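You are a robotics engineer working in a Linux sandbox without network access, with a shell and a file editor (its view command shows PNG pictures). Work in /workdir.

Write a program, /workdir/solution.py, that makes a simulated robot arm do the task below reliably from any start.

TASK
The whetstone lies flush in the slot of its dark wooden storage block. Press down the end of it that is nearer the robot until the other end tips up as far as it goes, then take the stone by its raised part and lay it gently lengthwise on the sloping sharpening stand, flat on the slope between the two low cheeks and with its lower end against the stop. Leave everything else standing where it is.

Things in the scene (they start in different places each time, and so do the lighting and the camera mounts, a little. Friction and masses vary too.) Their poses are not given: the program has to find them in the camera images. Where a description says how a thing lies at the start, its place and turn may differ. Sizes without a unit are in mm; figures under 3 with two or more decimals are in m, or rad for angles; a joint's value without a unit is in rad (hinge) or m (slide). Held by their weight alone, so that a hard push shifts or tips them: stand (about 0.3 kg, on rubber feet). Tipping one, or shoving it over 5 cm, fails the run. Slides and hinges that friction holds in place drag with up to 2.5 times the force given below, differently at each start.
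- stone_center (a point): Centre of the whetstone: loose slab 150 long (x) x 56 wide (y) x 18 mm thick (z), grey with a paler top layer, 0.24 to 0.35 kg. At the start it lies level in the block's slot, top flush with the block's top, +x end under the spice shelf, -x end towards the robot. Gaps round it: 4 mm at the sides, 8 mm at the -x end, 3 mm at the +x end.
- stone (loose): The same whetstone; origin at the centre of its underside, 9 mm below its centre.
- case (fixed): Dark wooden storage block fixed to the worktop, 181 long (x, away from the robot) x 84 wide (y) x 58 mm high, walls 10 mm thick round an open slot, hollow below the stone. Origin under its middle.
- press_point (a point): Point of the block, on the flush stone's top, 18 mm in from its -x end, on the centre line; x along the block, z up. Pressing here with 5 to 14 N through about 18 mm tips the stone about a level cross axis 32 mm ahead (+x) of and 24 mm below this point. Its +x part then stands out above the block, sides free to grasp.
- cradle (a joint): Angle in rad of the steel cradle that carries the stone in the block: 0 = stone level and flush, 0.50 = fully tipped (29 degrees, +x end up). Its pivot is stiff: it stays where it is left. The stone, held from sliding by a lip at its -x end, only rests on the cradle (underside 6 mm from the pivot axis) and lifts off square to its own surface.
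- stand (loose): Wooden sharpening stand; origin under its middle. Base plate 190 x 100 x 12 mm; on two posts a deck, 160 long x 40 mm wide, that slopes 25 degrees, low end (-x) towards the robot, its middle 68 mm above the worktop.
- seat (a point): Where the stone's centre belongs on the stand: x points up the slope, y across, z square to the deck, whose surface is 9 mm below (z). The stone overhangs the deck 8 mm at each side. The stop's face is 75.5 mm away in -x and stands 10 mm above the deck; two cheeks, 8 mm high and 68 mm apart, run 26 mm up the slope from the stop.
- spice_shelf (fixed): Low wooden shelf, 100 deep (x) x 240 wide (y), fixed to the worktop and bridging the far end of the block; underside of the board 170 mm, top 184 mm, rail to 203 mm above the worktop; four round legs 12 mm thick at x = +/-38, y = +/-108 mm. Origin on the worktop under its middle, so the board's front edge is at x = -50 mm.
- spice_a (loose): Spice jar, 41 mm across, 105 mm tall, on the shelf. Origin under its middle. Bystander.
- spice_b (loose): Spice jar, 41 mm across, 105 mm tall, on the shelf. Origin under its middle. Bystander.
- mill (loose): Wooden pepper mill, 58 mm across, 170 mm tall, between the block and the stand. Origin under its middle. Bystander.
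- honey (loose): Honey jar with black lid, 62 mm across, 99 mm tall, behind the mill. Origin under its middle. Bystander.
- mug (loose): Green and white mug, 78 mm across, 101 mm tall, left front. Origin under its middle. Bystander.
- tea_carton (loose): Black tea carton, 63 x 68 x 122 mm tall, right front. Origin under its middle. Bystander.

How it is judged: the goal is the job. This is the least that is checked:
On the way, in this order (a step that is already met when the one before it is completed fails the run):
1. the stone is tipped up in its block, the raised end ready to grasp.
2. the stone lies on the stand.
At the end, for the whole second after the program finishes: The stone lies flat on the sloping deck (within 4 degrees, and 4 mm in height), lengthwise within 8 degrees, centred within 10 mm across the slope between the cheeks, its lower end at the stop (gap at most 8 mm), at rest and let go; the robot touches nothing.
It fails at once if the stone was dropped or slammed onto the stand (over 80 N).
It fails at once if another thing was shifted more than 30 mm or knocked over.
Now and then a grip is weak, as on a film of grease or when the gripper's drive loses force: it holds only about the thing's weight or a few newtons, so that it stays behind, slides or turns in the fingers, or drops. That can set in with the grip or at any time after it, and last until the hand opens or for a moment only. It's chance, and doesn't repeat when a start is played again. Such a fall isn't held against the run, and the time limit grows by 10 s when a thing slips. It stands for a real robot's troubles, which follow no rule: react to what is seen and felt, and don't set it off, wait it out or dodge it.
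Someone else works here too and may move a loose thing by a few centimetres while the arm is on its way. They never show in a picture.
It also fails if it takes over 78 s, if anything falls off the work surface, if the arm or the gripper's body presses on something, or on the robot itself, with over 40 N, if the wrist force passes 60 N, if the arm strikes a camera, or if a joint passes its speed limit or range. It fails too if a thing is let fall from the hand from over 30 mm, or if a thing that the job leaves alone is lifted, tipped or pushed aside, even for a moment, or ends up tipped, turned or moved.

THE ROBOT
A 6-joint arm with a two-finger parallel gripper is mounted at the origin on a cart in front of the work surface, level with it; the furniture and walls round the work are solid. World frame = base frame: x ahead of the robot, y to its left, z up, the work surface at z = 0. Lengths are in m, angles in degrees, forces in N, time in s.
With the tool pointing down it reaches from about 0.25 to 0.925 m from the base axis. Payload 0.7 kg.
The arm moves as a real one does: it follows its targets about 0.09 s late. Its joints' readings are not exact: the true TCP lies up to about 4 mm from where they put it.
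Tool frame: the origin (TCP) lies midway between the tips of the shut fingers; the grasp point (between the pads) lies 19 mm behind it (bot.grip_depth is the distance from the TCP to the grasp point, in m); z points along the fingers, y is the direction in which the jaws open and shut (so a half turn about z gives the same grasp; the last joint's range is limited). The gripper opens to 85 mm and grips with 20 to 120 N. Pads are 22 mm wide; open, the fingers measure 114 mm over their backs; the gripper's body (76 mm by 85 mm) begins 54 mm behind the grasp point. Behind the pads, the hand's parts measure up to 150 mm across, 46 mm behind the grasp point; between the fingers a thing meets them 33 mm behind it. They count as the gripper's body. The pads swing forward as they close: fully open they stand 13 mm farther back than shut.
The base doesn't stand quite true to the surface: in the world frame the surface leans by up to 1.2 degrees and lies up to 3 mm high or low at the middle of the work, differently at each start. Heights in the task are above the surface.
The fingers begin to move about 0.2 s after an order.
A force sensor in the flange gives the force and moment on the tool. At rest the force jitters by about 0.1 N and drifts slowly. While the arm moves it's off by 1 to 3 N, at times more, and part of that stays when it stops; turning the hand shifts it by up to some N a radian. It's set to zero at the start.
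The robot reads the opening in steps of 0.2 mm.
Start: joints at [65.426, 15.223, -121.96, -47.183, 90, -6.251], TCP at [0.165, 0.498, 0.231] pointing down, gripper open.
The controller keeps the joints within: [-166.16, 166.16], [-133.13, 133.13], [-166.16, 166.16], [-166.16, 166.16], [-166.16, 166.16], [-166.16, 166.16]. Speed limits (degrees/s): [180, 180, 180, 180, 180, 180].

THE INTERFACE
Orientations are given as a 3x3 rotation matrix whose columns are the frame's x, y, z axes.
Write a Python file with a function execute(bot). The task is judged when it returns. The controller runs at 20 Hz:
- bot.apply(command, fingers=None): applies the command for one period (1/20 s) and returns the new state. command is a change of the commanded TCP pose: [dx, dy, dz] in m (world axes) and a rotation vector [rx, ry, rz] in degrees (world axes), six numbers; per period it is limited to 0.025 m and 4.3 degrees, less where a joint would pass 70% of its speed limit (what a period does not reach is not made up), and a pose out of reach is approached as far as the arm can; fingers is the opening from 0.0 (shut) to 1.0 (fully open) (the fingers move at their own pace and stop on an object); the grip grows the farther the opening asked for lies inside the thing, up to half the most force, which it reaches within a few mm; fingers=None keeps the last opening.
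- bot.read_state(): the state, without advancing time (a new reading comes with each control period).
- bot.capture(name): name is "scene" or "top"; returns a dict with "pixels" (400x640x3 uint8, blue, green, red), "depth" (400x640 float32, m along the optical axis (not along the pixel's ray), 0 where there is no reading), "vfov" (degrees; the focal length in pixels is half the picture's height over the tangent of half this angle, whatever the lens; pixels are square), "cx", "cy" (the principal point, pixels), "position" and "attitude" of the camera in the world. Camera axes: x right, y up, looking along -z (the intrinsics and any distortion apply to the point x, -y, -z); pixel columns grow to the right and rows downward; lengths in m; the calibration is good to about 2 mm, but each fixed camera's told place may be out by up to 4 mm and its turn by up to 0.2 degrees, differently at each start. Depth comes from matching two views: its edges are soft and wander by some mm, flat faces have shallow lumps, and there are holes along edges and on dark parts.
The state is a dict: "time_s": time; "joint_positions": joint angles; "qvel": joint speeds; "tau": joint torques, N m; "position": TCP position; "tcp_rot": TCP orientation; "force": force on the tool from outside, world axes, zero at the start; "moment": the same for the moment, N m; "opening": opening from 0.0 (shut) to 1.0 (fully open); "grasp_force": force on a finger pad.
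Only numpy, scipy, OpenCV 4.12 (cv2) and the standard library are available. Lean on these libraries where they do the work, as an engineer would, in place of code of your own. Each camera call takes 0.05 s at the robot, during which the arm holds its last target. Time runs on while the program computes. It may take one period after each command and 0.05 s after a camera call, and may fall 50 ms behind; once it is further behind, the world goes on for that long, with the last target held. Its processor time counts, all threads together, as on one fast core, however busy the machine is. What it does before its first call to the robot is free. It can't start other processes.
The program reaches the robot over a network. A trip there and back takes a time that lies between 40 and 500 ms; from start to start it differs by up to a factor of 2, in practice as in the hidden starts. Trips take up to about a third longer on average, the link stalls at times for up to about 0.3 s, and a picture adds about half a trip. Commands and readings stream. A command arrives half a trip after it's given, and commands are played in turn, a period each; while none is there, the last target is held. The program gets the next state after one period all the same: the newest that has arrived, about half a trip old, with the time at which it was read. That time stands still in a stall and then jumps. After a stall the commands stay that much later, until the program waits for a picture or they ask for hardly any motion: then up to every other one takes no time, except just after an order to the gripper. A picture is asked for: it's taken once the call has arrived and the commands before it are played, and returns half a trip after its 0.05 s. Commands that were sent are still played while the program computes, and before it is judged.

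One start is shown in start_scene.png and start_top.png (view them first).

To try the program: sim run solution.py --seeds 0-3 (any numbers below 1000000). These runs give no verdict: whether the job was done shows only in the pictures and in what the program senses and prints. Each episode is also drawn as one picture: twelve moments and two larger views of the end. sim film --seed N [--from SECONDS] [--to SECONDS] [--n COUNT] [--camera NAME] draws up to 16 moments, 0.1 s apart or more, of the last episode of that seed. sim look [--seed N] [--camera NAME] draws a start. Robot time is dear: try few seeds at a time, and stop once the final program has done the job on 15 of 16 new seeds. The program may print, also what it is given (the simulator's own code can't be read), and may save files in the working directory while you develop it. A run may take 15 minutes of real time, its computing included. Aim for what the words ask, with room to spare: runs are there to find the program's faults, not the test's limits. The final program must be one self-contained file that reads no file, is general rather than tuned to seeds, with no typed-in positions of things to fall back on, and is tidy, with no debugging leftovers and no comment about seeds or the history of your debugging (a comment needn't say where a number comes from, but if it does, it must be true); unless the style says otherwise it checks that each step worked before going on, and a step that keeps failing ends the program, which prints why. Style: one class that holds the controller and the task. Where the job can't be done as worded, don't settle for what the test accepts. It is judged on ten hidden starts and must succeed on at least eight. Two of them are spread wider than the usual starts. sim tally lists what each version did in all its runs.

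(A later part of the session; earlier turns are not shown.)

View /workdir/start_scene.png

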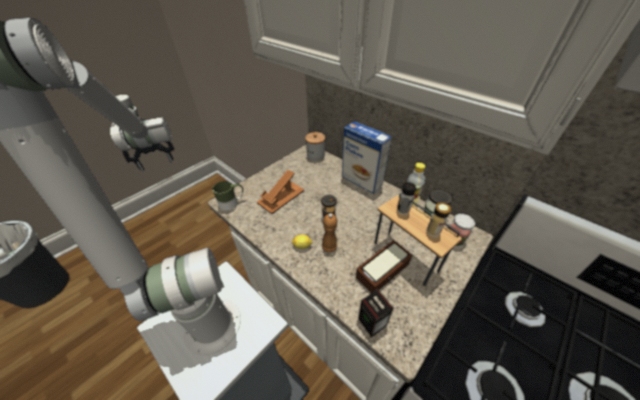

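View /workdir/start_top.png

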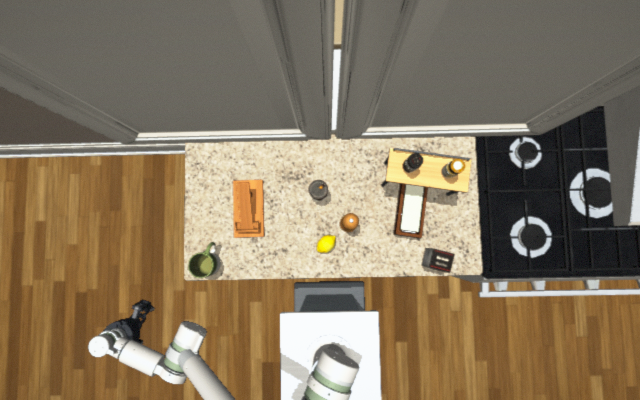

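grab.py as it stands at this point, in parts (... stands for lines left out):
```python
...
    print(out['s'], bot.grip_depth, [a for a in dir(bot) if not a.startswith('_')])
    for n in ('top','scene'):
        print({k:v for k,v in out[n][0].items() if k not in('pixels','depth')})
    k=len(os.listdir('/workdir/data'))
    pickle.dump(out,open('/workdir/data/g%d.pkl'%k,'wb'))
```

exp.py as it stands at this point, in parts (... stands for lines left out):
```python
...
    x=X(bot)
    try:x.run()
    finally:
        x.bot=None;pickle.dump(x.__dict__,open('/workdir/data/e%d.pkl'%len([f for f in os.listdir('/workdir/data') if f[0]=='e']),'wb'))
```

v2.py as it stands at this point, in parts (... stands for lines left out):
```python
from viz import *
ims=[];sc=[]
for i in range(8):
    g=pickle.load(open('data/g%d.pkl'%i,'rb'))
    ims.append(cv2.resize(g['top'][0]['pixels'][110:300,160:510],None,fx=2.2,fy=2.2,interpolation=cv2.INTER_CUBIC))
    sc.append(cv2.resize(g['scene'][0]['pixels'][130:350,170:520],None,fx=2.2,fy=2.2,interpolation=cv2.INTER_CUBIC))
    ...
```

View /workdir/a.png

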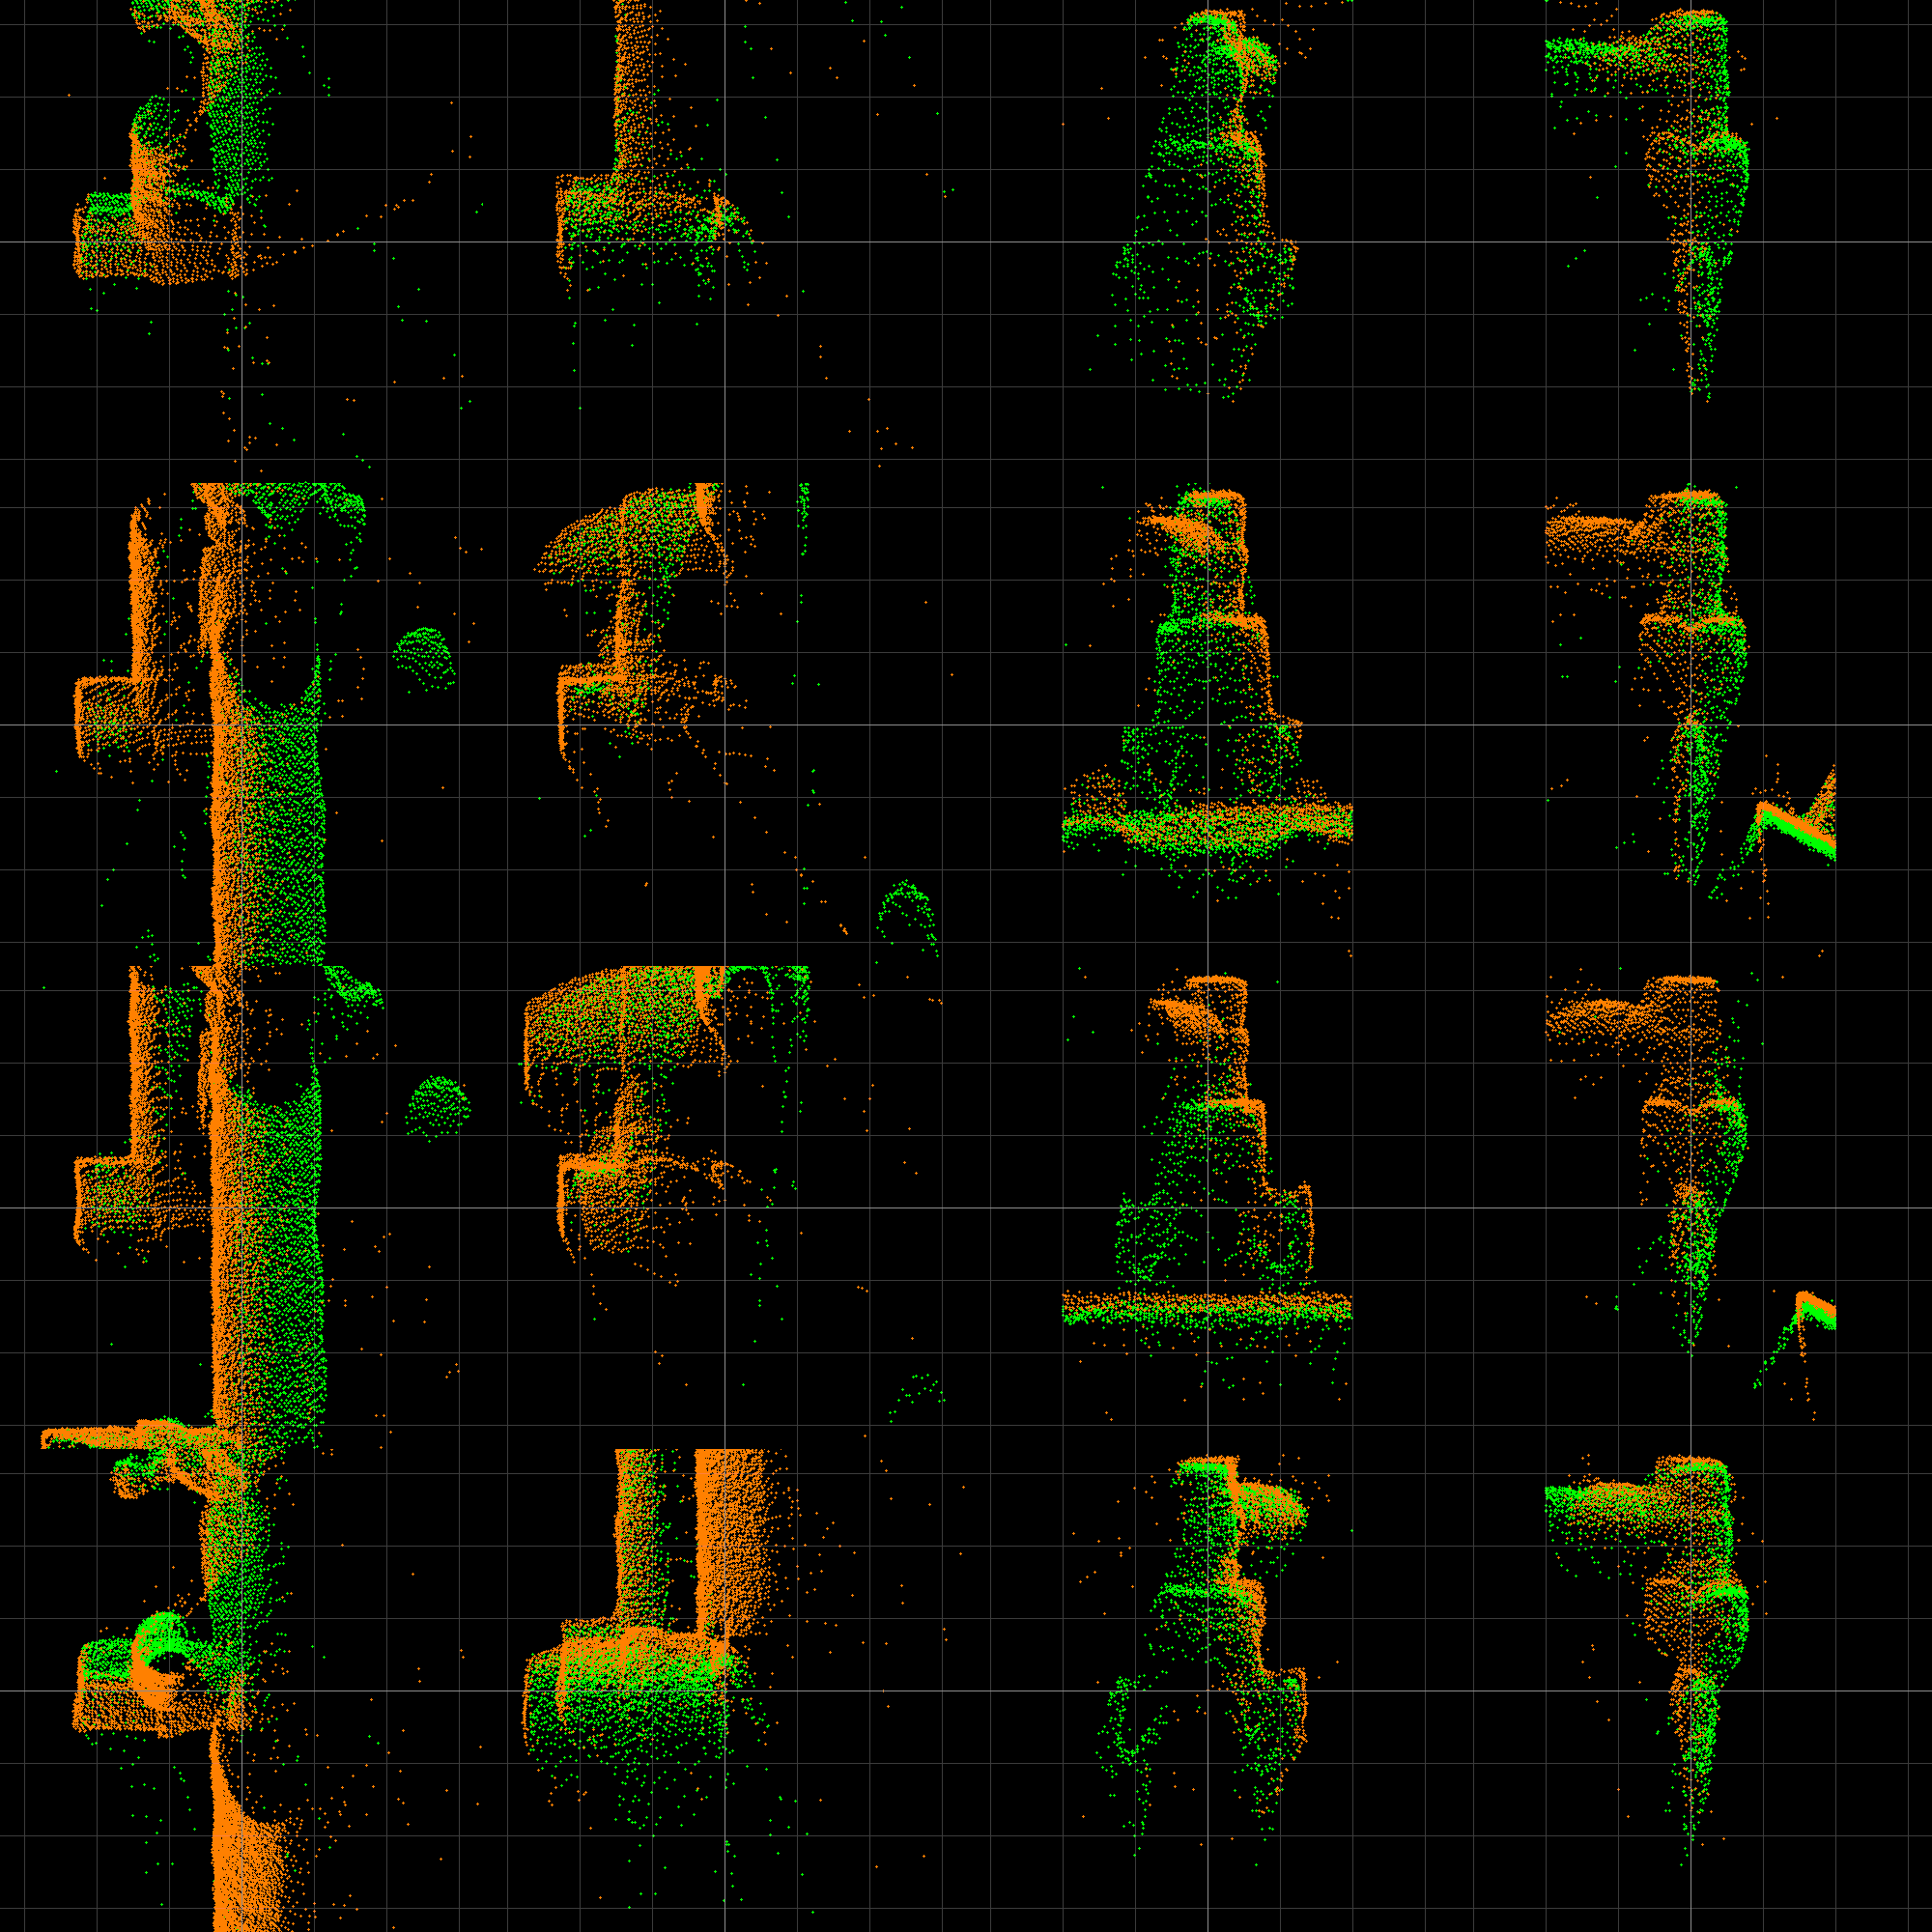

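```bash
cd /workdir; cat > solution.py <<'E'
"""Tip a whetstone up in its block, take it out and lay it on the sharpening stand.

Poses are 4x4 matrices in the surface frame: the world frame, levelled onto the
worktop as the top camera sees it. The hand frame lies at the TCP, with z back up
the fingers and y across the jaws. Units are m, rad, N and s.
"""
from collections import deque
from itertools import product

import cv2
import numpy as np
from scipy import ndimage
from scipy.optimize import least_squares
from scipy.spatial import cKDTree
from scipy.spatial.transform import Rotation

MM = 1e-3
DEG = np.pi / 180
PERIOD = 0.05

# Stone, block and stand.
STONE_HALF = np.array([75, 28, 9]) * MM
BLOCK_HALF = np.array([90.5, 42, 29]) * MM
BLOCK_TOP = 58 * MM
SLOT_END = -80.5 * MM
STONE_IN_BLOCK = np.array([2.5, 0, 49]) * MM
PIVOT = np.array([-22.5, 0, 34]) * MM
FULL_TIP = 0.5
SHELF_UNDERSIDE = 170 * MM
BASE_HALF = np.array([95, 50, 6]) * MM
DECK_HEIGHT = 68 * MM
SLOPE = 25 * DEG
SEAT_ON_DECK = np.array([0, 0, 9]) * MM
CHEEK_LENGTH = 26 * MM

# Arm and hand.
SHOULDER_HEIGHT, SIDE_OFFSET, WRIST_LINK, TOOL_LENGTH = 0.255, 0.057, 0.167, 0.216
WRIST_RANGE = (0.18, 0.78)      # allowed distance from the shoulder to the fourth joint
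TOOL_TO_HAND = np.diag([1.0, -1.0, -1.0, 1.0])
STROKE = 85 * MM
OPEN, GRIP, SHUT = 76 * MM, 36 * MM, 0.0
PAD_HALF = 11 * MM
TIP_SETBACK = 4.7 * MM          # fingertips behind the TCP at the stone's width
FIRM_GRIP = 30.0
CRUISE_HEIGHT = 0.26

# The plan-view grid on which things are searched for.
GRID_MIN, GRID_MAX, CELL = np.array([0.22, -0.56]), np.array([0.90, 0.56]), 4 * MM


def frame(xyz=(0, 0, 0), yaw=0.0, pitch=0.0, roll=0.0):
    """A pose; positive pitch raises its +x end."""
    pose = np.eye(4)
    pose[:3, :3] = Rotation.from_euler("ZYX", [yaw, -pitch, roll]).as_matrix()
    pose[:3, 3] = xyz
    return pose


def angles(pose):
    """Yaw, pitch and roll, as frame() takes them."""
    return Rotation.from_matrix(pose[:3, :3]).as_euler("ZYX") * [1, -1, 1]


def inverse(pose):
    return np.linalg.inv(pose)


def transform(pose, points):
    return np.asarray(points) @ pose[:3, :3].T + pose[:3, 3]


def shifted(pose, offset):
    result = pose.copy()
    result[:3, 3] += offset
    return result


def at_height(pose, z):
    return shifted(pose, [0, 0, z - pose[2, 3]])


def pitch_about(point, pitch):
    return frame(point, pitch=pitch) @ frame(-np.asarray(point))


def box_distance(pose, half, points):
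    """Signed distance of points from a box."""
    excess = abs(transform(inverse(pose), points)) - half
    return np.linalg.norm(np.maximum(excess, 0), axis=-1) + np.minimum(excess.max(-1), 0)


def outline(half_x, half_y, z):
    """Points along a rectangle's edges, and their outward normals."""
    points, normals = [], []
    for side in (-1, 1):
        for x in np.arange(6 * MM - half_x, half_x - 5 * MM, 4 * MM):
            points.append((x, side * half_y, z))
            normals.append((0, side, 0))
        for y in np.arange(6 * MM - half_y, half_y - 5 * MM, 4 * MM):
            points.append((side * half_x, y, z))
            normals.append((side, 0, 0))
    return np.array(points), np.array(normals, float)


class WhetstoneTask:
    """The arm's controller, the perception and the steps of the job."""

    def __init__(self, bot):
        self.bot = bot
        self.state = bot.read_state()
        self.wrenches = deque([np.zeros(6)], maxlen=8)
        self.stale_periods = 0
        self.target = self.tool_pose()      # commanded hand pose, world frame
        self.home = self.target
        self.to_world = np.eye(4)           # surface frame -> world frame
        self.camera_fix = {}                # world frame as a camera has it -> surface frame
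        self.block = self.stand = self.obstacles = None
        self.hold = None                    # hand pose in the stone's frame

    # ------------------------------------------------------------------ the job

    def run(self):
        self.survey()
        stone = self.tip_stone()
        for _ in range(5):
            if self.pick_up(stone) and self.carry_to_stand():
                self.lay_on_stand()
            self.withdraw()
            stone = self.look_for_stone()
            if self.is_seated(stone):
                print("The stone lies on the stand.")
                return
            print("The stone is not seated; taking it again.")
        raise RuntimeError("the stone is still not on the stand after five attempts")

    def survey(self):
        """Find the block, the stand and everything that is in the way."""
        top, scene = self.look("top", shots=2), self.look("scene")
        self.block = self.find_block(top)
        self.stand = self.find_stand(top)
        if self.stand is None:
            raise RuntimeError("the stand was not found")

        # Both cameras see the stone, which ties the scene camera to the top one.
        # The arm starts out from the mean of their two calibrations.
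        seen, share = self.fit_block(scene, self.block)
        mismatch = self.block[:3, 3] - seen[:3, 3] if share > 0.5 else np.zeros(3)
        self.camera_fix["scene"] = frame(mismatch) @ self.camera_fix["scene"]
        scene["points"] += mismatch
        self.to_world = inverse(self.camera_fix["top"]) @ frame(-mismatch / 2)
        self.map_obstacles(top, scene)

    def tip_stone(self):
        """Press the near end down to the cradle's stop; returns the stone's pose."""
        self.set_fingers(SHUT)
        for attempt in range(3):
            finger_x = (-58 if attempt == 0 else -61) * MM
            self.travel(self.block @ frame((finger_x, 0, BLOCK_TOP + 12 * MM)))
            touch = self.probe(-self.block[:3, 2], 45 * MM, 12 * MM, retreat=0)
            if touch is None:
                raise RuntimeError("the fingers did not meet the stone in its block")
            if attempt == 0:
                self.correct_calibration([0, 0, self.hand_in(self.block, touch)[2] - BLOCK_TOP])
            bottom = self.press()
            if bottom[2] < BLOCK_TOP - 9 * MM:
                bottom -= self.feel_slot(bottom)
            self.move(at_height(self.goal(), BLOCK_TOP + 20 * MM), speed=0.1)

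            # At full tip the stone's top passes under the fingertips' front edge.
            edge = bottom + [PAD_HALF, 0, 0] - PIVOT
            tip = np.arctan2(edge[2], edge[0]) - np.arcsin(min(1, (BLOCK_TOP - PIVOT[2]) / np.hypot(edge[0], edge[2])))
            tip = np.pi - np.arctan2(edge[2], edge[0]) - np.arcsin(min(1, (BLOCK_TOP - PIVOT[2]) / np.hypot(edge[0], edge[2])))
            tip = -tip
            print(f"Tipped the stone by {tip / DEG:.0f} degrees.")
            if tip > FULL_TIP - 3 * DEG:
                return self.block @ pitch_about(PIVOT, FULL_TIP) @ frame(STONE_IN_BLOCK)
        raise RuntimeError("the stone would not tip all the way")

    def press(self):
        """Follow the stone's end round the pivot until it stops; returns the deepest TCP place."""
        start = self.hand_in(self.block)
        lever = start + [PAD_HALF, 0, 0] - PIVOT
        lever[2] = BLOCK_TOP - PIVOT[2]
        rest = self.rest_wrench[:3]
        tip, give, drag = 0.0, 0.0, []
        deepest = start
        for _ in range(140):
            force = (self.wrenches[-1][:3] - rest) @ self.block[:3, :3]
            here = self.hand_in(self.block)
            deepest = min(deepest, here, key=lambda p: p[2])
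            depth = BLOCK_TOP - here[2]
            if depth < 11 * MM:
                drag.append(force[2])
            limit = max(drag[-10:], default=10.0) + 8 if depth >= 11 * MM else np.inf
            if force[2] > limit or np.linalg.norm(force) > 45 or tip > 1.0:
                break
            if not self.stale_periods:
                tip += 0.02 if depth < 11 * MM and force[2] < 28 else 0.008
                # Pushing towards the pivot would jam the cradle, so yield along the block.
                give = np.clip(give + 0.03 * MM * (force[0] - 0.1 * force[2]), -4 * MM, 4 * MM)
            turn = frame(pitch=min(tip, FULL_TIP))[:3, :3]
            offset = turn @ lever - lever + [give, 0, -33 * MM * max(tip - FULL_TIP, 0)]
            self.step(self.block @ frame(start + offset))
        self.step(self.block @ frame(deepest + [1 * MM, 0, 4 * MM]))
        for _ in range(5):
            self.step()
            deepest = min(deepest, self.hand_in(self.block), key=lambda p: p[2])
        return deepest

    def feel_slot(self, bottom):
        """Touch the slot's walls with the shut fingers, to tie the arm to the cameras."""
        x_axis, y_axis = self.block[:3, 0], self.block[:3, 1]
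        x, z = bottom[0] + 1 * MM, bottom[2] + 5 * MM

        def wall(start, direction, speed):
            self.move(self.block @ frame(start), speed=0.1)
            touch = self.probe(direction, 24 * MM, speed)
            if touch is None:
                raise RuntimeError("the fingers found no wall in the block's slot")
            return self.hand_in(self.block, touch)

        left = wall((x, 9 * MM, z), y_axis, 15 * MM)[1]
        right = wall((x, left - 33 * MM, z), -y_axis, 12 * MM)[1]
        middle = (left + right) / 2
        end = wall((x, middle, z), -x_axis, 12 * MM)[0]
        error = np.array([end - PAD_HALF - SLOT_END, middle, 0])
        self.correct_calibration(error)
        return error

    def pick_up(self, stone):
        """Grip the stone and lift it clear; False if it did not come along."""
        self.hold = self.plan_grasp(stone)
        grasp = stone @ self.hold
        self.set_fingers(OPEN)
        self.travel(grasp @ frame((0, 0, 40 * MM)))
        self.settle()
        if not self.move(grasp, speed=0.06, until=self.contact_test(6.0, 0.6)):
            print("The fingers met something beside the stone.")
            return False
        self.settle()
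        for _ in range(3):
            self.set_fingers(GRIP, wait=0.8)
            if self.grip_is_firm():
                break
            print("The grip is not firm; gripping again.")
            self.set_fingers(OPEN, wait=0.6)
        else:
            return False

        # Straight up: square to its face, the stone's low end would catch the block's wall.
        lifted = shifted(grasp, [0, 0, 56 * MM] + 2 * MM * stone[:3, 0])
        if self.move(lifted, speed=0.07, until=lambda: not self.grip_is_firm()):
            return True
        print("The grip failed while lifting.")
        self.settle()
        if self.stone_in_hand():
            self.probe(np.array([0, 0, -1.0]), self.goal()[2, 3] - grasp[2, 3], 25 * MM, force=4.0, moment=0.4)
        return False

    def carry_to_stand(self):
        """Bring the stone up to the stand and look again; False if it was lost."""
        for _ in range(3):
            hover = self.hover_pose()
            self.move(*self.plan_route(hover, loaded=True), speed=0.25, until=lambda: not self.stone_in_hand())
            self.settle()
            if not self.stone_in_hand():
                print("The stone slipped out of the hand.")
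                return False
            scene, top = self.look("scene"), self.look("top")
            stand = self.find_stand(top)
            if stand is not None:
                self.stand = stand
                self.hold = self.find_hold(top, scene)
                return True
        raise RuntimeError("the stand can no longer be seen")

    def lay_on_stand(self):
        """Touch down above the cheeks, slide to the stop, set the stone down and let go."""
        seat = self.seat()
        up_slope, across, normal = seat[:3, :3].T
        low_edge = STONE_HALF * [-1, 0, -1]
        start_gap = CHEEK_LENGTH + 7 * MM

        def hand_at(gap, height, tilt):
            return seat @ frame((gap, 0, height)) @ pitch_about(low_edge, tilt) @ self.hold

        # The low edge leads, so that it is the part whose height is felt.
        lead = 1 * DEG
        tilt = max(lead, angles(self.hand())[1] - angles(seat @ self.hold)[1] - 10 * DEG)
        near = hand_at(start_gap, 22 * MM, tilt)
        self.move(shifted(near, [0, 0, 25 * MM]), near, speed=0.15)
        touch = self.probe(-normal, 34 * MM, 8 * MM, hurry=14 * MM, retreat=3.5 * MM)
        if touch is None or not self.stone_in_hand():
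            print("The stone did not meet the deck.")
            return
        height = (touch[:3, 3] - hand_at(start_gap, 0, tilt)[:3, 3]) @ normal
        if height > 7 * MM:
            # An early touch means that the stone has turned in the fingers.
            turn = np.arcsin(min(1, height / (self.hold[0, 3] - low_edge[0])))
            self.hold = pitch_about([self.hold[0, 3], 0, 0], -turn) @ self.hold
            tilt, height = tilt + turn, 0.0
        if tilt > lead:
            self.move(*[hand_at(start_gap, height + 4 * MM, t) for t in np.linspace(tilt, lead, 6)], speed=0.06)

        for _ in range(3):
            before = self.hand_in(seat)[0] - self.hold[0, 3]
            touch = self.probe(-up_slope, before + 14 * MM, 7 * MM, hurry=before - 7 * MM, retreat=0, moment=0.12)
            if touch is None or self.hand_in(seat, touch)[0] - self.hold[0, 3] < CHEEK_LENGTH / 2:
                break
            # Stopped by a cheek: the twist on the wrist tells which one.
            side = np.sign(self.touch_wrench[3:] @ normal)
            print("The stone met a cheek; moving it over.")
            self.move(shifted(self.goal(), 6 * MM * up_slope + 5 * MM * side * across), speed=0.05)

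        self.probe(-normal, 14 * MM, 7 * MM, retreat=0)
        self.move(self.goal() @ inverse(self.hold) @ pitch_about(low_edge, -lead) @ self.hold, speed=0.02)
        self.settle()

    def withdraw(self):
        """Let go and back out along the fingers."""
        self.set_fingers(OPEN, wait=0.6)
        self.move(self.goal() @ frame((0, 0, 50 * MM)), speed=0.12)

    def look_for_stone(self):
        """Move out of the cameras' way and find the stand and the stone."""
        yaw = np.arctan2(*self.goal()[1::-1, 3])
        near = frame((0.37 * np.cos(yaw), 0.37 * np.sin(yaw), 0.3), angles(self.goal())[0])
        for lookout in (near, inverse(self.to_world) @ self.home):
            self.travel(lookout)
            self.settle()
            top = self.look("top", shots=2)
            stand, stone = self.find_stand(top), self.find_stone(top)
            if stand is not None and stone is not None:
                self.stand = stand
                return stone
        raise RuntimeError("the stone or the stand cannot be seen")

    def is_seated(self, stone):
        error = inverse(self.seat()) @ stone
        x, y, z = error[:3, 3]
        yaw, tilt = angles(error)[0], np.arccos(min(1, error[2, 2]))
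        print(f"Stone from its seat: {x / MM:.1f} mm along, {y / MM:.1f} mm across, {z / MM:.1f} mm above, "
              f"turned {yaw / DEG:.1f} and tilted {tilt / DEG:.1f} degrees.")
        return abs(x) < 6 * MM and abs(y) < 8 * MM and abs(z) < 4 * MM and abs(yaw) < 6 * DEG and tilt < 3.5 * DEG

    def seat(self):
        return self.stand @ frame((0, 0, DECK_HEIGHT), pitch=SLOPE) @ frame(SEAT_ON_DECK)

    def hover_pose(self):
        """Where the hand leaves the stand's far half in view, even a dangling stone clear of it."""
        yaw, pitch, _ = angles(self.seat() @ self.hold)
        return frame(transform(self.stand, (-0.03, 0, 0.2)), yaw, pitch)

    # ------------------------------------------------------------------ planning

    def plan_grasp(self, stone):
        """The hold with most room, both where the stone lies and on the stand."""
        best_score, best = -np.inf, None
        for along, lean, rise in product((0, 12, 24, 32, 38, 46, -12), (-8, 0, -16, 10, -26, 22), (0, 4)):
            hold = frame((along * MM, 0, (rise - 9) * MM), pitch=lean * DEG) @ frame((0, 0, -TIP_SETBACK))
            cost = 0.004 * abs(along) + 0.004 * abs(lean + 8) + 0.04 * rise
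            if 1 - cost <= best_score:
                continue
            grasp, laid = stone @ hold, self.seat() @ hold
            room = self.room([grasp, grasp @ frame((0, 0, 40 * MM)), shifted(grasp, [0, 0, 56 * MM]),
                              laid, shifted(laid, 33 * MM * self.seat()[:3, 0])])
            if room > 0.3 and min(room, 1) - cost > best_score:
                best_score, best = min(room, 1) - cost, hold
        if best is None:
            raise RuntimeError("there is no room to grip the stone where it lies")
        return best

    def plan_route(self, goal, loaded=False):
        """Waypoints to the goal: straight if that is free, else up, across and down."""
        start = self.goal()
        routes = [[goal]]
        for height, via_x, back in product((0.2, 0.24, 0.28, 0.32), (0.46, 0.42, 0.5), (0.02, 0.0, 0.05)):
            exit_pose = shifted(start, -back * frame(yaw=angles(start)[0])[:3, 0] + [0, 0, 0.4 * back])
            first, last = (at_height(p, max(height, p[2, 3])) for p in (exit_pose, goal))
            across = self.interpolate([first, last], counts=[4])[1:-1:2]
            if abs(first[1, 3] - last[1, 3]) > 0.2:
                across = [shifted(p, [np.sqrt(max(via_x ** 2 - 0.4 * p[1, 3] ** 2, 0)) - p[0, 3], 0, 0])
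                          if start[0, 3] > 0.3 < goal[0, 3] else p for p in across]
            routes.append([exit_pose, first, *across, last, goal])

        # A route need not be roomier than its own ends.
        wanted = min(1.4, 0.9 * self.room([start, goal], loaded))
        best_room, best = -np.inf, None
        for route in routes:
            stops = [start, *route]
            counts = [1 + int(np.linalg.norm((b - a)[:3, 3]) / 0.025) for a, b in zip(stops, stops[1:])]
            poses = self.interpolate(stops, counts)
            between = [p for p in poses if min(np.linalg.norm((p - e)[:3, 3]) for e in (start, goal)) > 0.06]
            room = min(self.room(poses, loaded) / max(wanted, 0.1), self.room(between, loaded, dangling=loaded) / 1.4)
            if room >= 1:
                return route
            if room > best_room:
                best_room, best = room, route
        if best_room < 0.3:
            raise RuntimeError("there is no free way for the hand")
        return best

    def room(self, hands, loaded=False, dangling=False):
        """Least clearance of the hand, wrist and load over some poses; 1 is comfortable."""
        if not len(hands):
            return np.inf
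        hands = np.array(hands)
        spheres = [(x, s * y, z, 0) for x in (-11, 0, 11) for s in (-1, 1) for y in (29, 40, 52) for z in (5, 28)]
        spheres += [(0, s * 56, z, 18) for s in (-1, 1) for z in (58, 80, 100)]
        spheres += [(0, 0, z, r) for z, r in ((98, 36), (118, 44), (140, 44), (180, 30), (210, 30), (238, 30))]
        spheres = np.array(spheres) * MM
        if loaded:
            load = np.array(list(product(np.linspace(-66, 66, 8), (-19, 0, 19), [0]))) * MM
            for turn in (0, 35 * DEG, 70 * DEG) if dangling else (0,):
                centres = transform(inverse(self.hold) @ pitch_about([self.hold[0, 3], 0, 0], turn), load)
                spheres = np.vstack([spheres, np.c_[centres, np.full(len(load), 10 * MM)]])
        centres = spheres[:, :3] @ hands[:, :3, :3].transpose(0, 2, 1) + hands[:, None, :3, 3]

        # The wrist link runs square to both the tool and the fourth joint's axis.
        fifth = hands[:, :3, 3] + TOOL_LENGTH * hands[:, :3, 2]
        heading = np.arctan2(fifth[:, 1], fifth[:, 0]) - np.arcsin(SIDE_OFFSET / np.hypot(fifth[:, 0], fifth[:, 1]))
        side = np.c_[-np.sin(heading), np.cos(heading), np.zeros(len(hands))]
        link = np.cross(hands[:, :3, 2], side)
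        link *= WRIST_LINK / np.linalg.norm(link, axis=1, keepdims=True)
        fourth = fifth + link
        reach = np.linalg.norm(fourth - SIDE_OFFSET * side - [0, 0, SHOULDER_HEIGHT], axis=1)
        if reach.min() < WRIST_RANGE[0] or reach.max() > WRIST_RANGE[1]:
            return -1.0
        wrist = [fifth + t * link for t in (0.2, 0.4, 0.6, 0.8)] + [fourth - d * side for d in (0, 0.03, 0.06, 0.09)]
        centres = np.concatenate([centres, np.stack(wrist, 1)], 1)
        radii = np.r_[spheres[:, 3], [30 * MM] * 4, [38 * MM] * 4]

        # Modelled things are known more exactly than those taken from the depth pictures.
        modelled = np.minimum.reduce([centres[..., 2]] + [box_distance(*box, centres) for box in self.fixtures()])
        mapped = self.obstacles.query(centres, distance_upper_bound=0.08)[0]
        return min((modelled - radii).min() / (4 * MM), (mapped - radii).min() / (18 * MM))

    def fixtures(self):
        """The block and the stand, as (pose, half size) boxes."""
        seat = self.seat()
        return [(self.block @ frame((0, 0, BLOCK_HALF[2])), BLOCK_HALF),
                (self.stand @ frame((0, 0, BASE_HALF[2])), BASE_HALF),
                (seat @ frame((0, 0, -29 * MM)), np.array([82, 20, 20]) * MM),
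                (seat @ frame((-68 * MM, 0, -14 * MM)), np.array([19, 42, 15]) * MM)]

    # ------------------------------------------------------------------ control

    def tool_pose(self):
        pose = np.eye(4)
        pose[:3, :3], pose[:3, 3] = self.state["tcp_rot"], self.state["position"]
        return pose @ TOOL_TO_HAND

    def hand(self):
        return inverse(self.to_world) @ self.tool_pose()

    def goal(self):
        return inverse(self.to_world) @ self.target

    def hand_in(self, reference, hand=None):
        return transform(inverse(reference), (self.hand() if hand is None else hand)[:3, 3])

    def correct_calibration(self, error):
        """Take in that the block was felt this far, along its own axes, from where it was seen."""
        self.to_world = self.to_world @ frame(self.block[:3, :3] @ error)

    def stone_in_hand(self):
        return abs(self.state["opening"] * STROKE - 2 * STONE_HALF[1]) < 6 * MM

    def grip_is_firm(self):
        return self.stone_in_hand() and self.state["grasp_force"] > FIRM_GRIP

    def step(self, pose=None, fingers=None):
        """Command a hand pose for one period."""
        target = self.target if pose is None else self.to_world @ pose
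        turn = Rotation.from_matrix(target[:3, :3] @ self.target[:3, :3].T).as_rotvec(degrees=True)
        previous_time = self.state["time_s"]
        self.state = self.bot.apply(np.r_[(target - self.target)[:3, 3], turn], fingers)
        self.target = target
        self.stale_periods = self.stale_periods + 1 if self.state["time_s"] == previous_time else 0
        self.wrenches.append(np.r_[self.state["force"], self.state["moment"]])

    def set_fingers(self, width, wait=0.0):
        self.step(fingers=width / STROKE)
        end = self.state["time_s"] + wait
        while self.state["time_s"] < end:
            self.step()

    def settle(self):
        """Wait for the arm to catch up with its target and come to rest."""
        for count in range(30):
            previous = self.state["position"]
            self.step()
            arrived = np.linalg.norm(self.state["position"] - self.target[:3, 3]) < 4.5 * MM
            still = np.linalg.norm(self.state["position"] - previous) < 0.5 * MM
            if count >= 3 and arrived and still and not self.stale_periods:
                return

    def contact_test(self, force, moment):
        """A test for a load beyond the present one; the sensor's offset changes as the arm moves."""
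        rest = self.rest_wrench = np.mean(list(self.wrenches)[-3:], 0)

        def touching():
            change = self.wrenches[-1] - rest
            return np.linalg.norm(change[:3]) > force or np.linalg.norm(change[3:]) > moment
        return touching

    @staticmethod
    def interpolate(poses, counts):
        rows = [np.r_[p[:3, 3], angles(p)] for p in poses]
        path = np.vstack([rows[:1]] + [np.linspace(a, b, n + 1)[1:] for a, b, n in zip(rows, rows[1:], counts)])
        result = np.tile(np.eye(4), (len(path), 1, 1))
        result[:, :3, :3] = Rotation.from_euler("ZYX", path[:, 3:] * [1, -1, 1]).as_matrix()
        result[:, :3, 3] = path[:, :3]
        return result

    def move(self, *waypoints, speed, until=None):
        """Move through waypoints with rounded corners; False if `until` ended it early."""
        stops = [self.goal(), *waypoints]
        counts = [int(np.ceil(max(np.linalg.norm((b - a)[:3, 3]) / speed,
                                  np.linalg.norm(angles(b) - angles(a)) / min(1.0, 8 * speed)) / PERIOD))
                  for a, b in zip(stops, stops[1:])]
        rows = np.array([np.r_[p[:3, 3], angles(p)] for p in self.interpolate(stops, counts)])
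        rows = ndimage.uniform_filter1d(np.pad(rows, ((2, 2), (0, 0)), "edge"), 5, axis=0, mode="nearest")
        for row in rows[1:]:
            self.step(frame(row[:3], *row[3:]))
            if until is not None and until():
                self.step(shifted(self.goal(), np.clip((self.hand() - self.goal())[:3, 3], -0.01, 0.01)))
                return False
            if np.linalg.norm(self.wrenches[-1][:3]) > 40:
                self.move(self.hand(), speed=0.3)
                raise RuntimeError("the hand ran into something")
        return True

    def travel(self, goal):
        self.move(*self.plan_route(goal), speed=0.35)

    def probe(self, direction, distance, speed, hurry=0.0, retreat=2 * MM, force=2.5, moment=0.15):
        """Advance until something is felt; returns the hand's pose then, or None.

        The first `hurry` of the way is covered faster. After a touch the target is
        put `retreat` short of it.
        """
        self.settle()
        touching = self.contact_test(force, moment)
        start, gone = self.goal(), 0.0
        for _ in range(400):
            reached = (self.hand() - start)[:3, 3] @ direction
            if touching():
                touch = self.hand()
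                self.touch_wrench = self.wrenches[-1] - self.rest_wrench
                self.step(shifted(start, (reached - retreat) * direction))
                return touch
            if reached > distance - 2 * MM and gone >= distance:
                break
            pace = 2.5 * speed if gone < hurry else speed
            if not self.stale_periods and gone - reached < 4 * MM + 0.3 * pace:
                gone = min(gone + pace * PERIOD, distance)
            self.step(shifted(start, gone * direction))
        return None

    # ------------------------------------------------------------------ perception

    def look(self, name, shots=1):
        """A camera's view: colour, depth, pose and each pixel's point in the surface frame."""
        pictures = [self.bot.capture(name) for _ in range(shots)]
        first = pictures[0]
        depths = np.array([p["depth"] for p in pictures])
        depth = depths.sum(0) / np.maximum((depths > 0).sum(0), 1)
        focal = depth.shape[0] / 2 / np.tan(first["vfov"] * DEG / 2)
        pose = np.eye(4)
        pose[:3, :3], pose[:3, 3] = first["attitude"] * np.array([1, -1, -1]), first["position"]
        v, u = np.indices(depth.shape)
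        local = np.dstack([(u - first["cx"]) / focal * depth, (v - first["cy"]) / focal * depth, depth])
        if name not in self.camera_fix:
            self.camera_fix[name] = inverse(self.fit_worktop(transform(pose, local[depth > 0])))
        pose = self.camera_fix[name] @ pose
        return {"pose": pose, "focal": focal, "centre": np.array([first["cx"], first["cy"]]), "depth": depth,
                "points": transform(pose, local),
                "colour": np.mean([p["pixels"] for p in pictures], 0, dtype=np.float32)}

    @staticmethod
    def project(view, points):
        """Pixel coordinates and depths of points."""
        local = transform(inverse(view["pose"]), points)
        return local[..., :2] / local[..., 2:] * view["focal"] + view["centre"], local[..., 2]

    @staticmethod
    def fit_worktop(points):
        """The worktop's frame, tilted and lifted from the world's as little as it takes."""
        middle = (GRID_MIN + GRID_MAX) / 2
        points = points[(abs(points - [*middle, 0]) < [0.22, 0.42, 0.025]).all(1)]
        design = np.c_[points[:, :2] - middle, np.ones(len(points))]
        keep = np.ones(len(points), bool)
        for tolerance in (12, 8, 5, 5):
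            plane = np.linalg.lstsq(design[keep], points[keep, 2], rcond=None)[0]
            keep = abs(design @ plane - points[:, 2]) < tolerance * MM
        return frame((*middle, plane[2]), pitch=plane[0], roll=plane[1]) @ frame((*-middle, 0))

    def match_rectangle(self, view, mask, height, x_range, half_width, open_end=False):
        """Score and level pose of the rectangle, at some height, that best fits a pixel mask."""
        xs, ys = (np.arange(low, high, CELL) for low, high in zip(GRID_MIN, GRID_MAX))
        cells = np.dstack(np.meshgrid(xs, ys, [height], indexing="ij"))
        plan = cv2.remap(mask.astype(np.float32), self.project(view, cells)[0].astype(np.float32), None, cv2.INTER_LINEAR)
        grid_x, grid_y = np.mgrid[-31:32, -31:32] * CELL
        matches = []
        for yaw in np.arange(-50, 51, 5) * DEG:
            x, y = grid_x * np.cos(yaw) + grid_y * np.sin(yaw), grid_y * np.cos(yaw) - grid_x * np.sin(yaw)
            outside = np.maximum.reduce([x_range[0] - x, x - x_range[1], abs(y) - half_width])
            body, rim = outside < 0, (outside > 0) & (outside < 12 * MM) & ~(open_end & (x > x_range[1]))
            kernel = (body / body.sum() - 0.6 * rim / rim.sum()).astype(np.float32)
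            score = cv2.filter2D(plan, -1, kernel, borderType=cv2.BORDER_CONSTANT)
            i, j = np.unravel_index(score.argmax(), score.shape)
            matches.append((score[i, j], xs[i], ys[j], yaw))
        score, x, y, yaw = max(matches)
        return score, frame((x, y, 0), yaw)

    def fit_edges(self, view, image, pose, points, normals, contrast):
        """Slide and turn a pose in its own plane until its edges lie where the image gets darker.

        Returns the pose and the share of the edge points that agree with it.
        """
        depth = np.where(view["depth"] > 0, view["depth"], np.inf)
        for reach in (3.5, 2.5, 2.0):
            pixels, distance = self.project(view, transform(pose, points))
            outward = self.project(view, transform(pose, points + normals * MM))[0] - pixels
            outward /= np.linalg.norm(outward, axis=1, keepdims=True)
            steps = np.arange(-reach, reach + 0.01, 0.25)
            samples = (pixels[:, None] + outward[:, None] * steps[:, None])[..., ::-1].transpose(2, 0, 1)
            profile = ndimage.map_coordinates(image, samples, order=1)
            in_view = ndimage.map_coordinates(depth, samples, order=0).min(1) > distance - 30 * MM
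            good = in_view & (profile[:, 0] - profile[:, -1] > contrast)
            if good.sum() < 12:
                return pose, 0.0
            fall = np.maximum(-np.diff(profile), 0) ** 2
            offset = fall @ (steps[1:] + steps[:-1]) / 2 / (fall.sum(1) + 1e-9)

            def misfit(change):
                moved = self.project(view, transform(pose @ frame((*change[:2], 0), change[2]), points))[0]
                return np.r_[(((moved - pixels) * outward).sum(1) - offset)[good], change * [10, 10, 1]]

            fit = least_squares(misfit, np.zeros(3), loss="huber", f_scale=0.6, x_scale=[MM, MM, 0.01], max_nfev=10)
            pose = pose @ frame((*fit.x[:2], 0), fit.x[2])
        return pose, (abs(fit.fun[:-3]) < 0.8).sum() / len(points)

    def find_block(self, top):
        """The block's pose, from the pale stone that lies flush in it."""
        colour = top["colour"]
        level = ndimage.binary_closing(abs(top["points"][..., 2] - BLOCK_TOP) < 12 * MM)
        pale = (colour.min(2) > 0.7 * colour.max(2)) & (colour.mean(2) > 80)
        near_end = STONE_IN_BLOCK[0] - STONE_HALF[0]
        score, block = self.match_rectangle(top, level & pale, BLOCK_TOP, (near_end, 30 * MM), STONE_HALF[1], True)
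        block, share = self.fit_block(top, block)
        if score < 0.5 or share < 0.5:
            raise RuntimeError("the stone was not found in its block")
        return block

    def fit_block(self, view, block):
        points, normals = outline(*STONE_HALF[:2], BLOCK_TOP)
        points[:, 0] += STONE_IN_BLOCK[0]
        clear_of_shelf = points[:, 0] < 40 * MM
        return self.fit_edges(view, view["colour"].mean(2), block, points[clear_of_shelf], normals[clear_of_shelf], 25)

    def find_stand(self, top):
        """The stand's pose from its orange base plate, which may be partly hidden; or None."""
        blue, green, red = cv2.split(top["colour"])
        height = top["points"][..., 2]
        wood = (red - blue > 0.22 * (red + green + blue)) & (green < 0.8 * red) & (height > -8 * MM) & (height < 0.115)
        hidden = ~wood & (height > 25 * MM)
        score, stand = self.match_rectangle(top, wood + 0.45 * hidden, 2 * BASE_HALF[2], BASE_HALF[0] * np.array([-1, 1]), BASE_HALF[1])
        points, normals = outline(*BASE_HALF[:2], 2 * BASE_HALF[2])
        side_seen = ((transform(inverse(stand), top["pose"][:3, 3]) - points) * normals).sum(1) > 0
        points[side_seen, 2] = 7 * MM
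        stand, share = self.fit_edges(top, 0.8 * red - blue, stand, points, normals, 20)
        return stand if score > 0.45 and share > 0.25 else None

    def find_stone(self, top):
        """The pose of the stone lying loose on one of its broad faces, or None."""
        colour, points = top["colour"], top["points"]
        grey = (colour.min(2) > 0.72 * colour.max(2)) & (colour.max(2) > 45)
        raised = (points[..., 2] > 10 * MM) & (points[..., 2] < SHELF_UNDERSIDE)
        raised &= ((points[..., :2] > GRID_MIN) & (points[..., :2] < GRID_MAX)).all(2)
        mask = ndimage.binary_opening(grey & ndimage.binary_closing(raised), np.ones((4, 4)))
        labels, count = ndimage.label(mask)
        for label in 1 + np.argsort(-np.bincount(labels.ravel(), minlength=count + 1)[1:])[:6]:
            stone = self.fit_face(points[(labels == label) & raised])
            if stone is not None:
                refined, share = self.fit_edges(top, colour[..., 0], stone, *outline(*STONE_HALF), 25)
                return refined if share > 0.6 else stone
        return None

    @staticmethod
    def fit_face(points):
        """The stone's pose if these points are one of its broad faces, else None."""
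        if len(points) < 300:
            return None
        keep = np.ones(len(points), bool)
        for tolerance in (10, 7, 5, 4, 4):
            middle = points[keep].mean(0)
            axes = np.linalg.svd(points[keep] - middle, full_matrices=False)[2]
            keep = abs((points - middle) @ axes[2]) < tolerance * MM
            if keep.sum() < 200:
                return None
        x_axis, z_axis = axes[0] * np.sign(axes[0, 0]), axes[2] * np.sign(axes[2, 2])
        face = frame(middle)
        face[:3, :3] = np.c_[x_axis, np.cross(z_axis, x_axis), z_axis]
        low, high = np.percentile(transform(inverse(face), points[keep]), [1, 99], axis=0)
        length, width, _ = high - low
        if not (125 * MM < length < 165 * MM and 42 * MM < width < 68 * MM):
            return None
        return face @ frame((*(low + high)[:2] / 2, -STONE_HALF[2]))

    def find_hold(self, *views):
        """The hold that best explains the depth pictures: the stone may have turned or slid."""
        top_face = np.array(list(product(np.linspace(-70, 70, 29), (-20, -10, 0, 10, 20), [9]))) * MM
        sides = np.array(list(product(np.linspace(-70, 70, 29), (-28, 28), [0]))) * MM
        points = np.vstack([top_face, sides])
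        hand = self.hand()

        def support(hold):
            total = 0
            for view in views:
                pixels, distance = self.project(view, transform(hand @ inverse(hold), points))
                depth = ndimage.map_coordinates(view["depth"], pixels.T[::-1], order=0)
                total += (abs(depth - distance) < 7 * MM).sum() - (depth > distance + 14 * MM).sum()
            return total

        holds = [frame((slide * MM, 0, 0)) @ pitch_about([self.hold[0, 3], 0, 0], -turn * DEG) @ self.hold
                 for slide, turn in product((0, 8, 16, 24), range(-8, 81, 4))]
        best = max(holds, key=support)
        if support(best) < support(self.hold) + 40:
            return self.hold
        print("The stone has shifted in the fingers.")
        return best

    def map_obstacles(self, top, scene):
        """Index everything that stands on or hangs over the worktop, but for the block and stand."""
        clouds = []
        for view in (top, scene):
            spread = cv2.morphologyEx(view["depth"].astype(np.float32), cv2.MORPH_GRADIENT, np.ones((3, 3), np.uint8))
            points = view["points"][(view["depth"] > 0) & (spread < 22 * MM)]
            points = points[((points > [0.3, GRID_MIN[1], 12 * MM]) & (points < [*GRID_MAX, 0.62])).all(1)]
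            clouds.append(points[np.minimum.reduce([box_distance(*box, points) for box in self.fixtures()]) > 12 * MM])

        # What is seen from above is solid down to the worktop, or down to the shelf.
        tops = clouds[0][clouds[0][:, 2] < 0.35]
        floor = np.where(tops[:, 2] > SHELF_UNDERSIDE + 5 * MM, SHELF_UNDERSIDE, 0)
        for drop in np.arange(0.012, 0.18, 0.012):
            clouds.append((tops - [0, 0, drop])[tops[:, 2] - drop > floor])
        points = np.vstack(clouds)
        voxels = np.floor(points / (6 * MM)).astype(np.int64) @ [1 << 20, 1 << 10, 1]
        self.obstacles = cKDTree(points[np.unique(voxels, return_index=True)[1]])


def execute(bot):
    try:
        WhetstoneTask(bot).run()
    except RuntimeError as failure:
        print(f"Stopped: {failure}.")
E
python3 - <<'E'
s=open('solution.py').read()
a=s.index("            tip = np.arctan2(edge");b=s.index('            print(f"Tipped')
s=s[:a]+"            tip = np.arccos(min(1, (BLOCK_TOP - PIVOT[2]) / np.hypot(edge[0], edge[2]))) + np.arctan2(-edge[0], edge[2]) * -1\n"+s[b:]
open('solution.py','w').write(s)
import numpy as np
for th in (0,.25,.5):
    ex=-23.5*np.cos(th)-24*np.sin(th);ez=-23.5*np.sin(th)+24*np.cos(th)
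    print(np.arctan2(-ex,ez)-np.arccos(24/np.hypot(ex,ez)))
E
python3 - <<'E'
s=open('/workdir/solution.py').read()
a=s.index("            tip = np.arccos(min(1, (BLOCK");b=s.index('            print(f"Tipped')
s=s[:a]+"            tip = np.arctan2(-edge[0], edge[2]) - np.arccos(min(1, (BLOCK_TOP - PIVOT[2]) / np.hypot(edge[0], edge[2])))\n"+s[b:]
open('/workdir/solution.py','w').write(s)
E
cat > devtail.py <<'E'

import pickle,os,sys,time,traceback
class Rec:
    def __init__(s,bot): s.bot=bot;s.shots=[];s.task=None
    def read_state(s): return s.bot.read_state()
    def apply(s,c,f=None): return s.bot.apply(c,f)
    def capture(s,n):
        c=s.bot.capture(n);t=s.task;s.shots.append((n,c,dict(t.state),t.hand(),t.hold));return c
class Dev(WhetstoneTask):
    def step(s,pose=None,fingers=None):
        WhetstoneTask.step(s,pose,fingers)
        f=sys._getframe(1);names=[]
        while f and len(names)<9: names.append(f.f_code.co_name);f=f.f_back
        s.log.append(('/'.join(n for n in names[::-1] if hasattr(WhetstoneTask,n) and n!='run'),s.goal(),s.hand(),dict(s.state)))
    def correct_calibration(s,e):
        print('  cal',np.round(np.array(e)*1e3,1),'t',round(s.state['time_s'],1));WhetstoneTask.correct_calibration(s,e)
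    def plan_grasp(s,st):
        h=WhetstoneTask.plan_grasp(s,st);print('  grasp',(h[:3,3]*1e3).round(),(angles(h)/DEG).round(),'room',round(s.room([st@h,s.seat()@h]),2),'stone',(st[:3,3]*1e3).round(),(angles(st)/DEG).round(),'t',round(s.state['time_s'],1));return h
    def find_stand(s,v):
        r=WhetstoneTask.find_stand(s,v);print('  stand',None if r is None else ((r[:2,3]*1e3).round(1),(angles(r)[0]/DEG).round(1)),'t',round(s.state['time_s'],1));return r
    def probe(s,d,*a,**k):
        r=WhetstoneTask.probe(s,d,*a,**k)
        if r is None: print('  probe none')
        elif s.hold is not None: print('  touch',((inverse(s.seat())@r@inverse(s.hold))[:3,3]*1e3).round(1),(s.touch_wrench.reshape(2,3)@s.seat()[:3,:3]).ravel().round(2),'t',round(s.state['time_s'],1))
        return r
def execute(bot):
    r=Rec(bot);t=Dev(r);r.task=t;t.log=[]
    k=len([f for f in os.listdir('/workdir/data') if f[0]=='e']);print('LOG',k)
    try: t.run()
    except RuntimeError as e: print('Stopped:',e)
    finally:
        pickle.dump(dict(log=t.log,shots=r.shots,B=t.block,S=t.stand,seat=t.seat(),camera_fix=t.camera_fix,to_world=t.to_world,hold=t.hold),open('/workdir/data/e%d.pkl'%k,'wb'))
E
cat > off.py <<'E'
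import pickle,time,sys
from solution import *
np.set_printoptions(suppress=True,precision=3,linewidth=180)
class B:
    def __init__(s,g): s.g=g;s.i=0
    def read_state(s): return s.g['s']
    def capture(s,n): s.i+=1;return s.g[n][s.i%4]
for i in range(8):
    t=WhetstoneTask(B(pickle.load(open('data/g%d.pkl'%i,'rb'))));t0=time.process_time()
    t.survey();t1=time.process_time()
    print(i,'mis',(t.camera_fix['top']@t.to_world)[:3,3]*-2e3,'n',t.obstacles.n,'cpu',round(t1-t0,2))
    def route(g,l=False):
        t0=time.process_time();r=t.plan_route(g,l);print('   route',[(p[:3,3]*1e3).round().astype(int).tolist() for p in r],round(time.process_time()-t0,2));t.target=t.to_world@g
    try:
        route(t.block@frame((-.058,0,.07)))
        st=t.block @ pitch_about(PIVOT, FULL_TIP) @ frame(STONE_IN_BLOCK);t0=time.process_time()
        t.hold=h=t.plan_grasp(st);print('   hold',h[:3,3]*1e3,angles(h)/DEG,t.room([st@h]),t.room([t.seat()@h]),round(time.process_time()-t0,2))
        route(st@h@frame((0,0,.04)));t.target=t.to_world@shifted(st@h,[0,0,.056]);route(t.hover_pose(),True)
        t.target=t.to_world@t.seat()@h@frame((0,0,.05));yaw = np.arctan2(*t.goal()[1::-1, 3])
        route(frame((0.37 * np.cos(yaw), 0.37 * np.sin(yaw), 0.3), angles(t.goal())[0]));route(inverse(t.to_world)@t.home)
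    except RuntimeError as e: print('   FAIL',e)
E
OMP_NUM_THREADS=1 python3 off.py
```

```text
0.0
0.2500000000000001
0.4999999999999999
0 mis [ 1.844  0.688 -0.   ] n 24274 cpu 0.28
   route [[160, 482, 235], [160, 482, 235], [217, 317, 226], [332, -13, 209], [389, -178, 200], [389, -178, 70]] 0.02
   hold [ 31.346   0.    -13.654] [ 0. -8.  0.] 1.248654384252733 2.2499999999999925 0.05
   route [[459, -183, 100]] 0.01
   route [[453, -182, 126], [453, -182, 280], [458, -72, 280], [450, 148, 280], [466, 258, 280], [466, 258, 200]] 0.36
   route [[329, 169, 300]] 0.01
   route [[166, 501, 227]] 0.01
1 mis [-3.111  4.536 -0.   ] n 24358 cpu 0.26
   route [[153, 482, 229], [153, 482, 229], [215, 437, 221], [340, 349, 207], [402, 305, 200], [402, 305, 70]] 0.02
   hold [ 31.346   0.    -13.654] [ 0. -8.  0.] 1.2486543842527347 2.2499999999999925 0.04
   route [[470, 322, 100]] 0.01
   route [[464, 320, 126], [464, 320, 280], [446, 175, 280], [454, -114, 280], [472, -259, 280], [472, -259, 200]] 0.49
   route [[330, -167, 300]] 0.01
   route [[160, 501, 221]] 0.01
2 mis [-1.823 -1.945 -0.   ] n 23579 cpu 0.25
   route [[162, 479, 246], [162, 479, 246], [218, 404, 234], [330, 255, 211], [386, 180, 200], [386, 180, 70]] 0.02
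   hold [ 31.346   0.    -13.654] [ 0. -8.  0.] 1.2486543842527347 2.2500000000000027 0.04
   route [[455, 191, 100]] 0.01
   route [[450, 190, 126], [450, 190, 280], [456, 91, 280], [455, -107, 280], [484, -205, 280], [484, -205, 200]] 0.32
   route [[343, -138, 300]] 0.01
   route [[168, 498, 238]] 0.01
3 mis [-3.327  1.423 -0.   ] n 22248 cpu 0.25
   route [[154, 479, 242], [154, 479, 242], [244, 312, 231], [422, -23, 210], [512, -191, 200], [512, -191, 70]] 0.02
   hold [ 31.346   0.    -13.654] [ 0. -8.  0.] 1.248654384252733 2.2499999999999925 0.04
   route [[580, -205, 100]] 0.01
   route [[545, -198, 138], [545, -198, 200], [415, -101, 200], [416, 93, 200], [548, 190, 200], [548, 190, 200]] 0.12
   route [[354, 109, 300]] 0.01
   route [[161, 498, 234]] 0.01
4 mis [ 3.859 -0.442 -0.   ] n 23204 cpu 0.25
   route [[161, 482, 229], [161, 482, 229], [222, 309, 222], [345, -38, 207], [406, -211, 200], [406, -211, 70]] 0.02
   hold [ 31.346   0.    -13.654] [ 0. -8.  0.] 1.2486543842527347 2.2499999999999925 0.05
   route [[473, -231, 100]] 0.01
   route [[468, -230, 126], [468, -230, 280], [457, -88, 280], [443, 194, 280], [471, 336, 280], [471, 336, 200]] 0.34
   route [[313, 197, 300]] 0.01
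   route [[167, 501, 221]] 0.01
5 mis [-0.437  1.487 -0.   ] n 24654 cpu 0.24
   route [[158, 484, 233], [158, 484, 233], [222, 426, 225], [349, 310, 208], [413, 252, 200], [413, 252, 70]] 0.02
   hold [ 31.346   0.    -13.654] [ 0. -8.  0.] 1.2486543842527347 2.2499999999999925 0.03
   route [[478, 279, 100]] 0.01
   route [[473, 276, 126], [473, 276, 280], [450, 148, 280], [455, -110, 280], [452, -239, 280], [452, -239, 200]] 0.32
   route [[331, -166, 300]] 0.01
   route [[164, 503, 225]] 0.01
6 mis [-0.442  0.368 -0.   ] n 23434 cpu 0.24
   route [[156, 479, 235], [156, 479, 235], [220, 324, 226], [348, 14, 209], [412, -141, 200], [412, -141, 70]] 0.02
   hold [ 31.346   0.    -13.654] [ 0. -8.  0.] 1.2486543842527347 2.2499999999999925 0.04
   route [[481, -153, 100]] 0.01
   route [[446, -147, 138], [446, -147, 280], [460, -26, 280], [439, 217, 280], [452, 338, 280], [452, 338, 200]] 0.29
   route [[307, 206, 300]] 0.01
   route [[163, 498, 227]] 0.01
7 mis [5.103 5.625 0.   ] n 24737 cpu 0.24
   route [[164, 486, 235], [164, 486, 235], [223, 435, 226], [341, 332, 209], [400, 280, 200], [400, 280, 70]] 0.02
   hold [ 31.346   0.    -13.654] [ 0. -8.  0.] 1.248654384252733 2.2499999999999925 0.04
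   route [[465, 306, 100]] 0.01
   route [[459, 304, 126], [459, 304, 240], [488, 174, 240], [497, -85, 240], [430, -214, 240], [430, -214, 200]] 0.27
   route [[339, -147, 300]] 0.01
   route [[170, 505, 227]] 0.01
```

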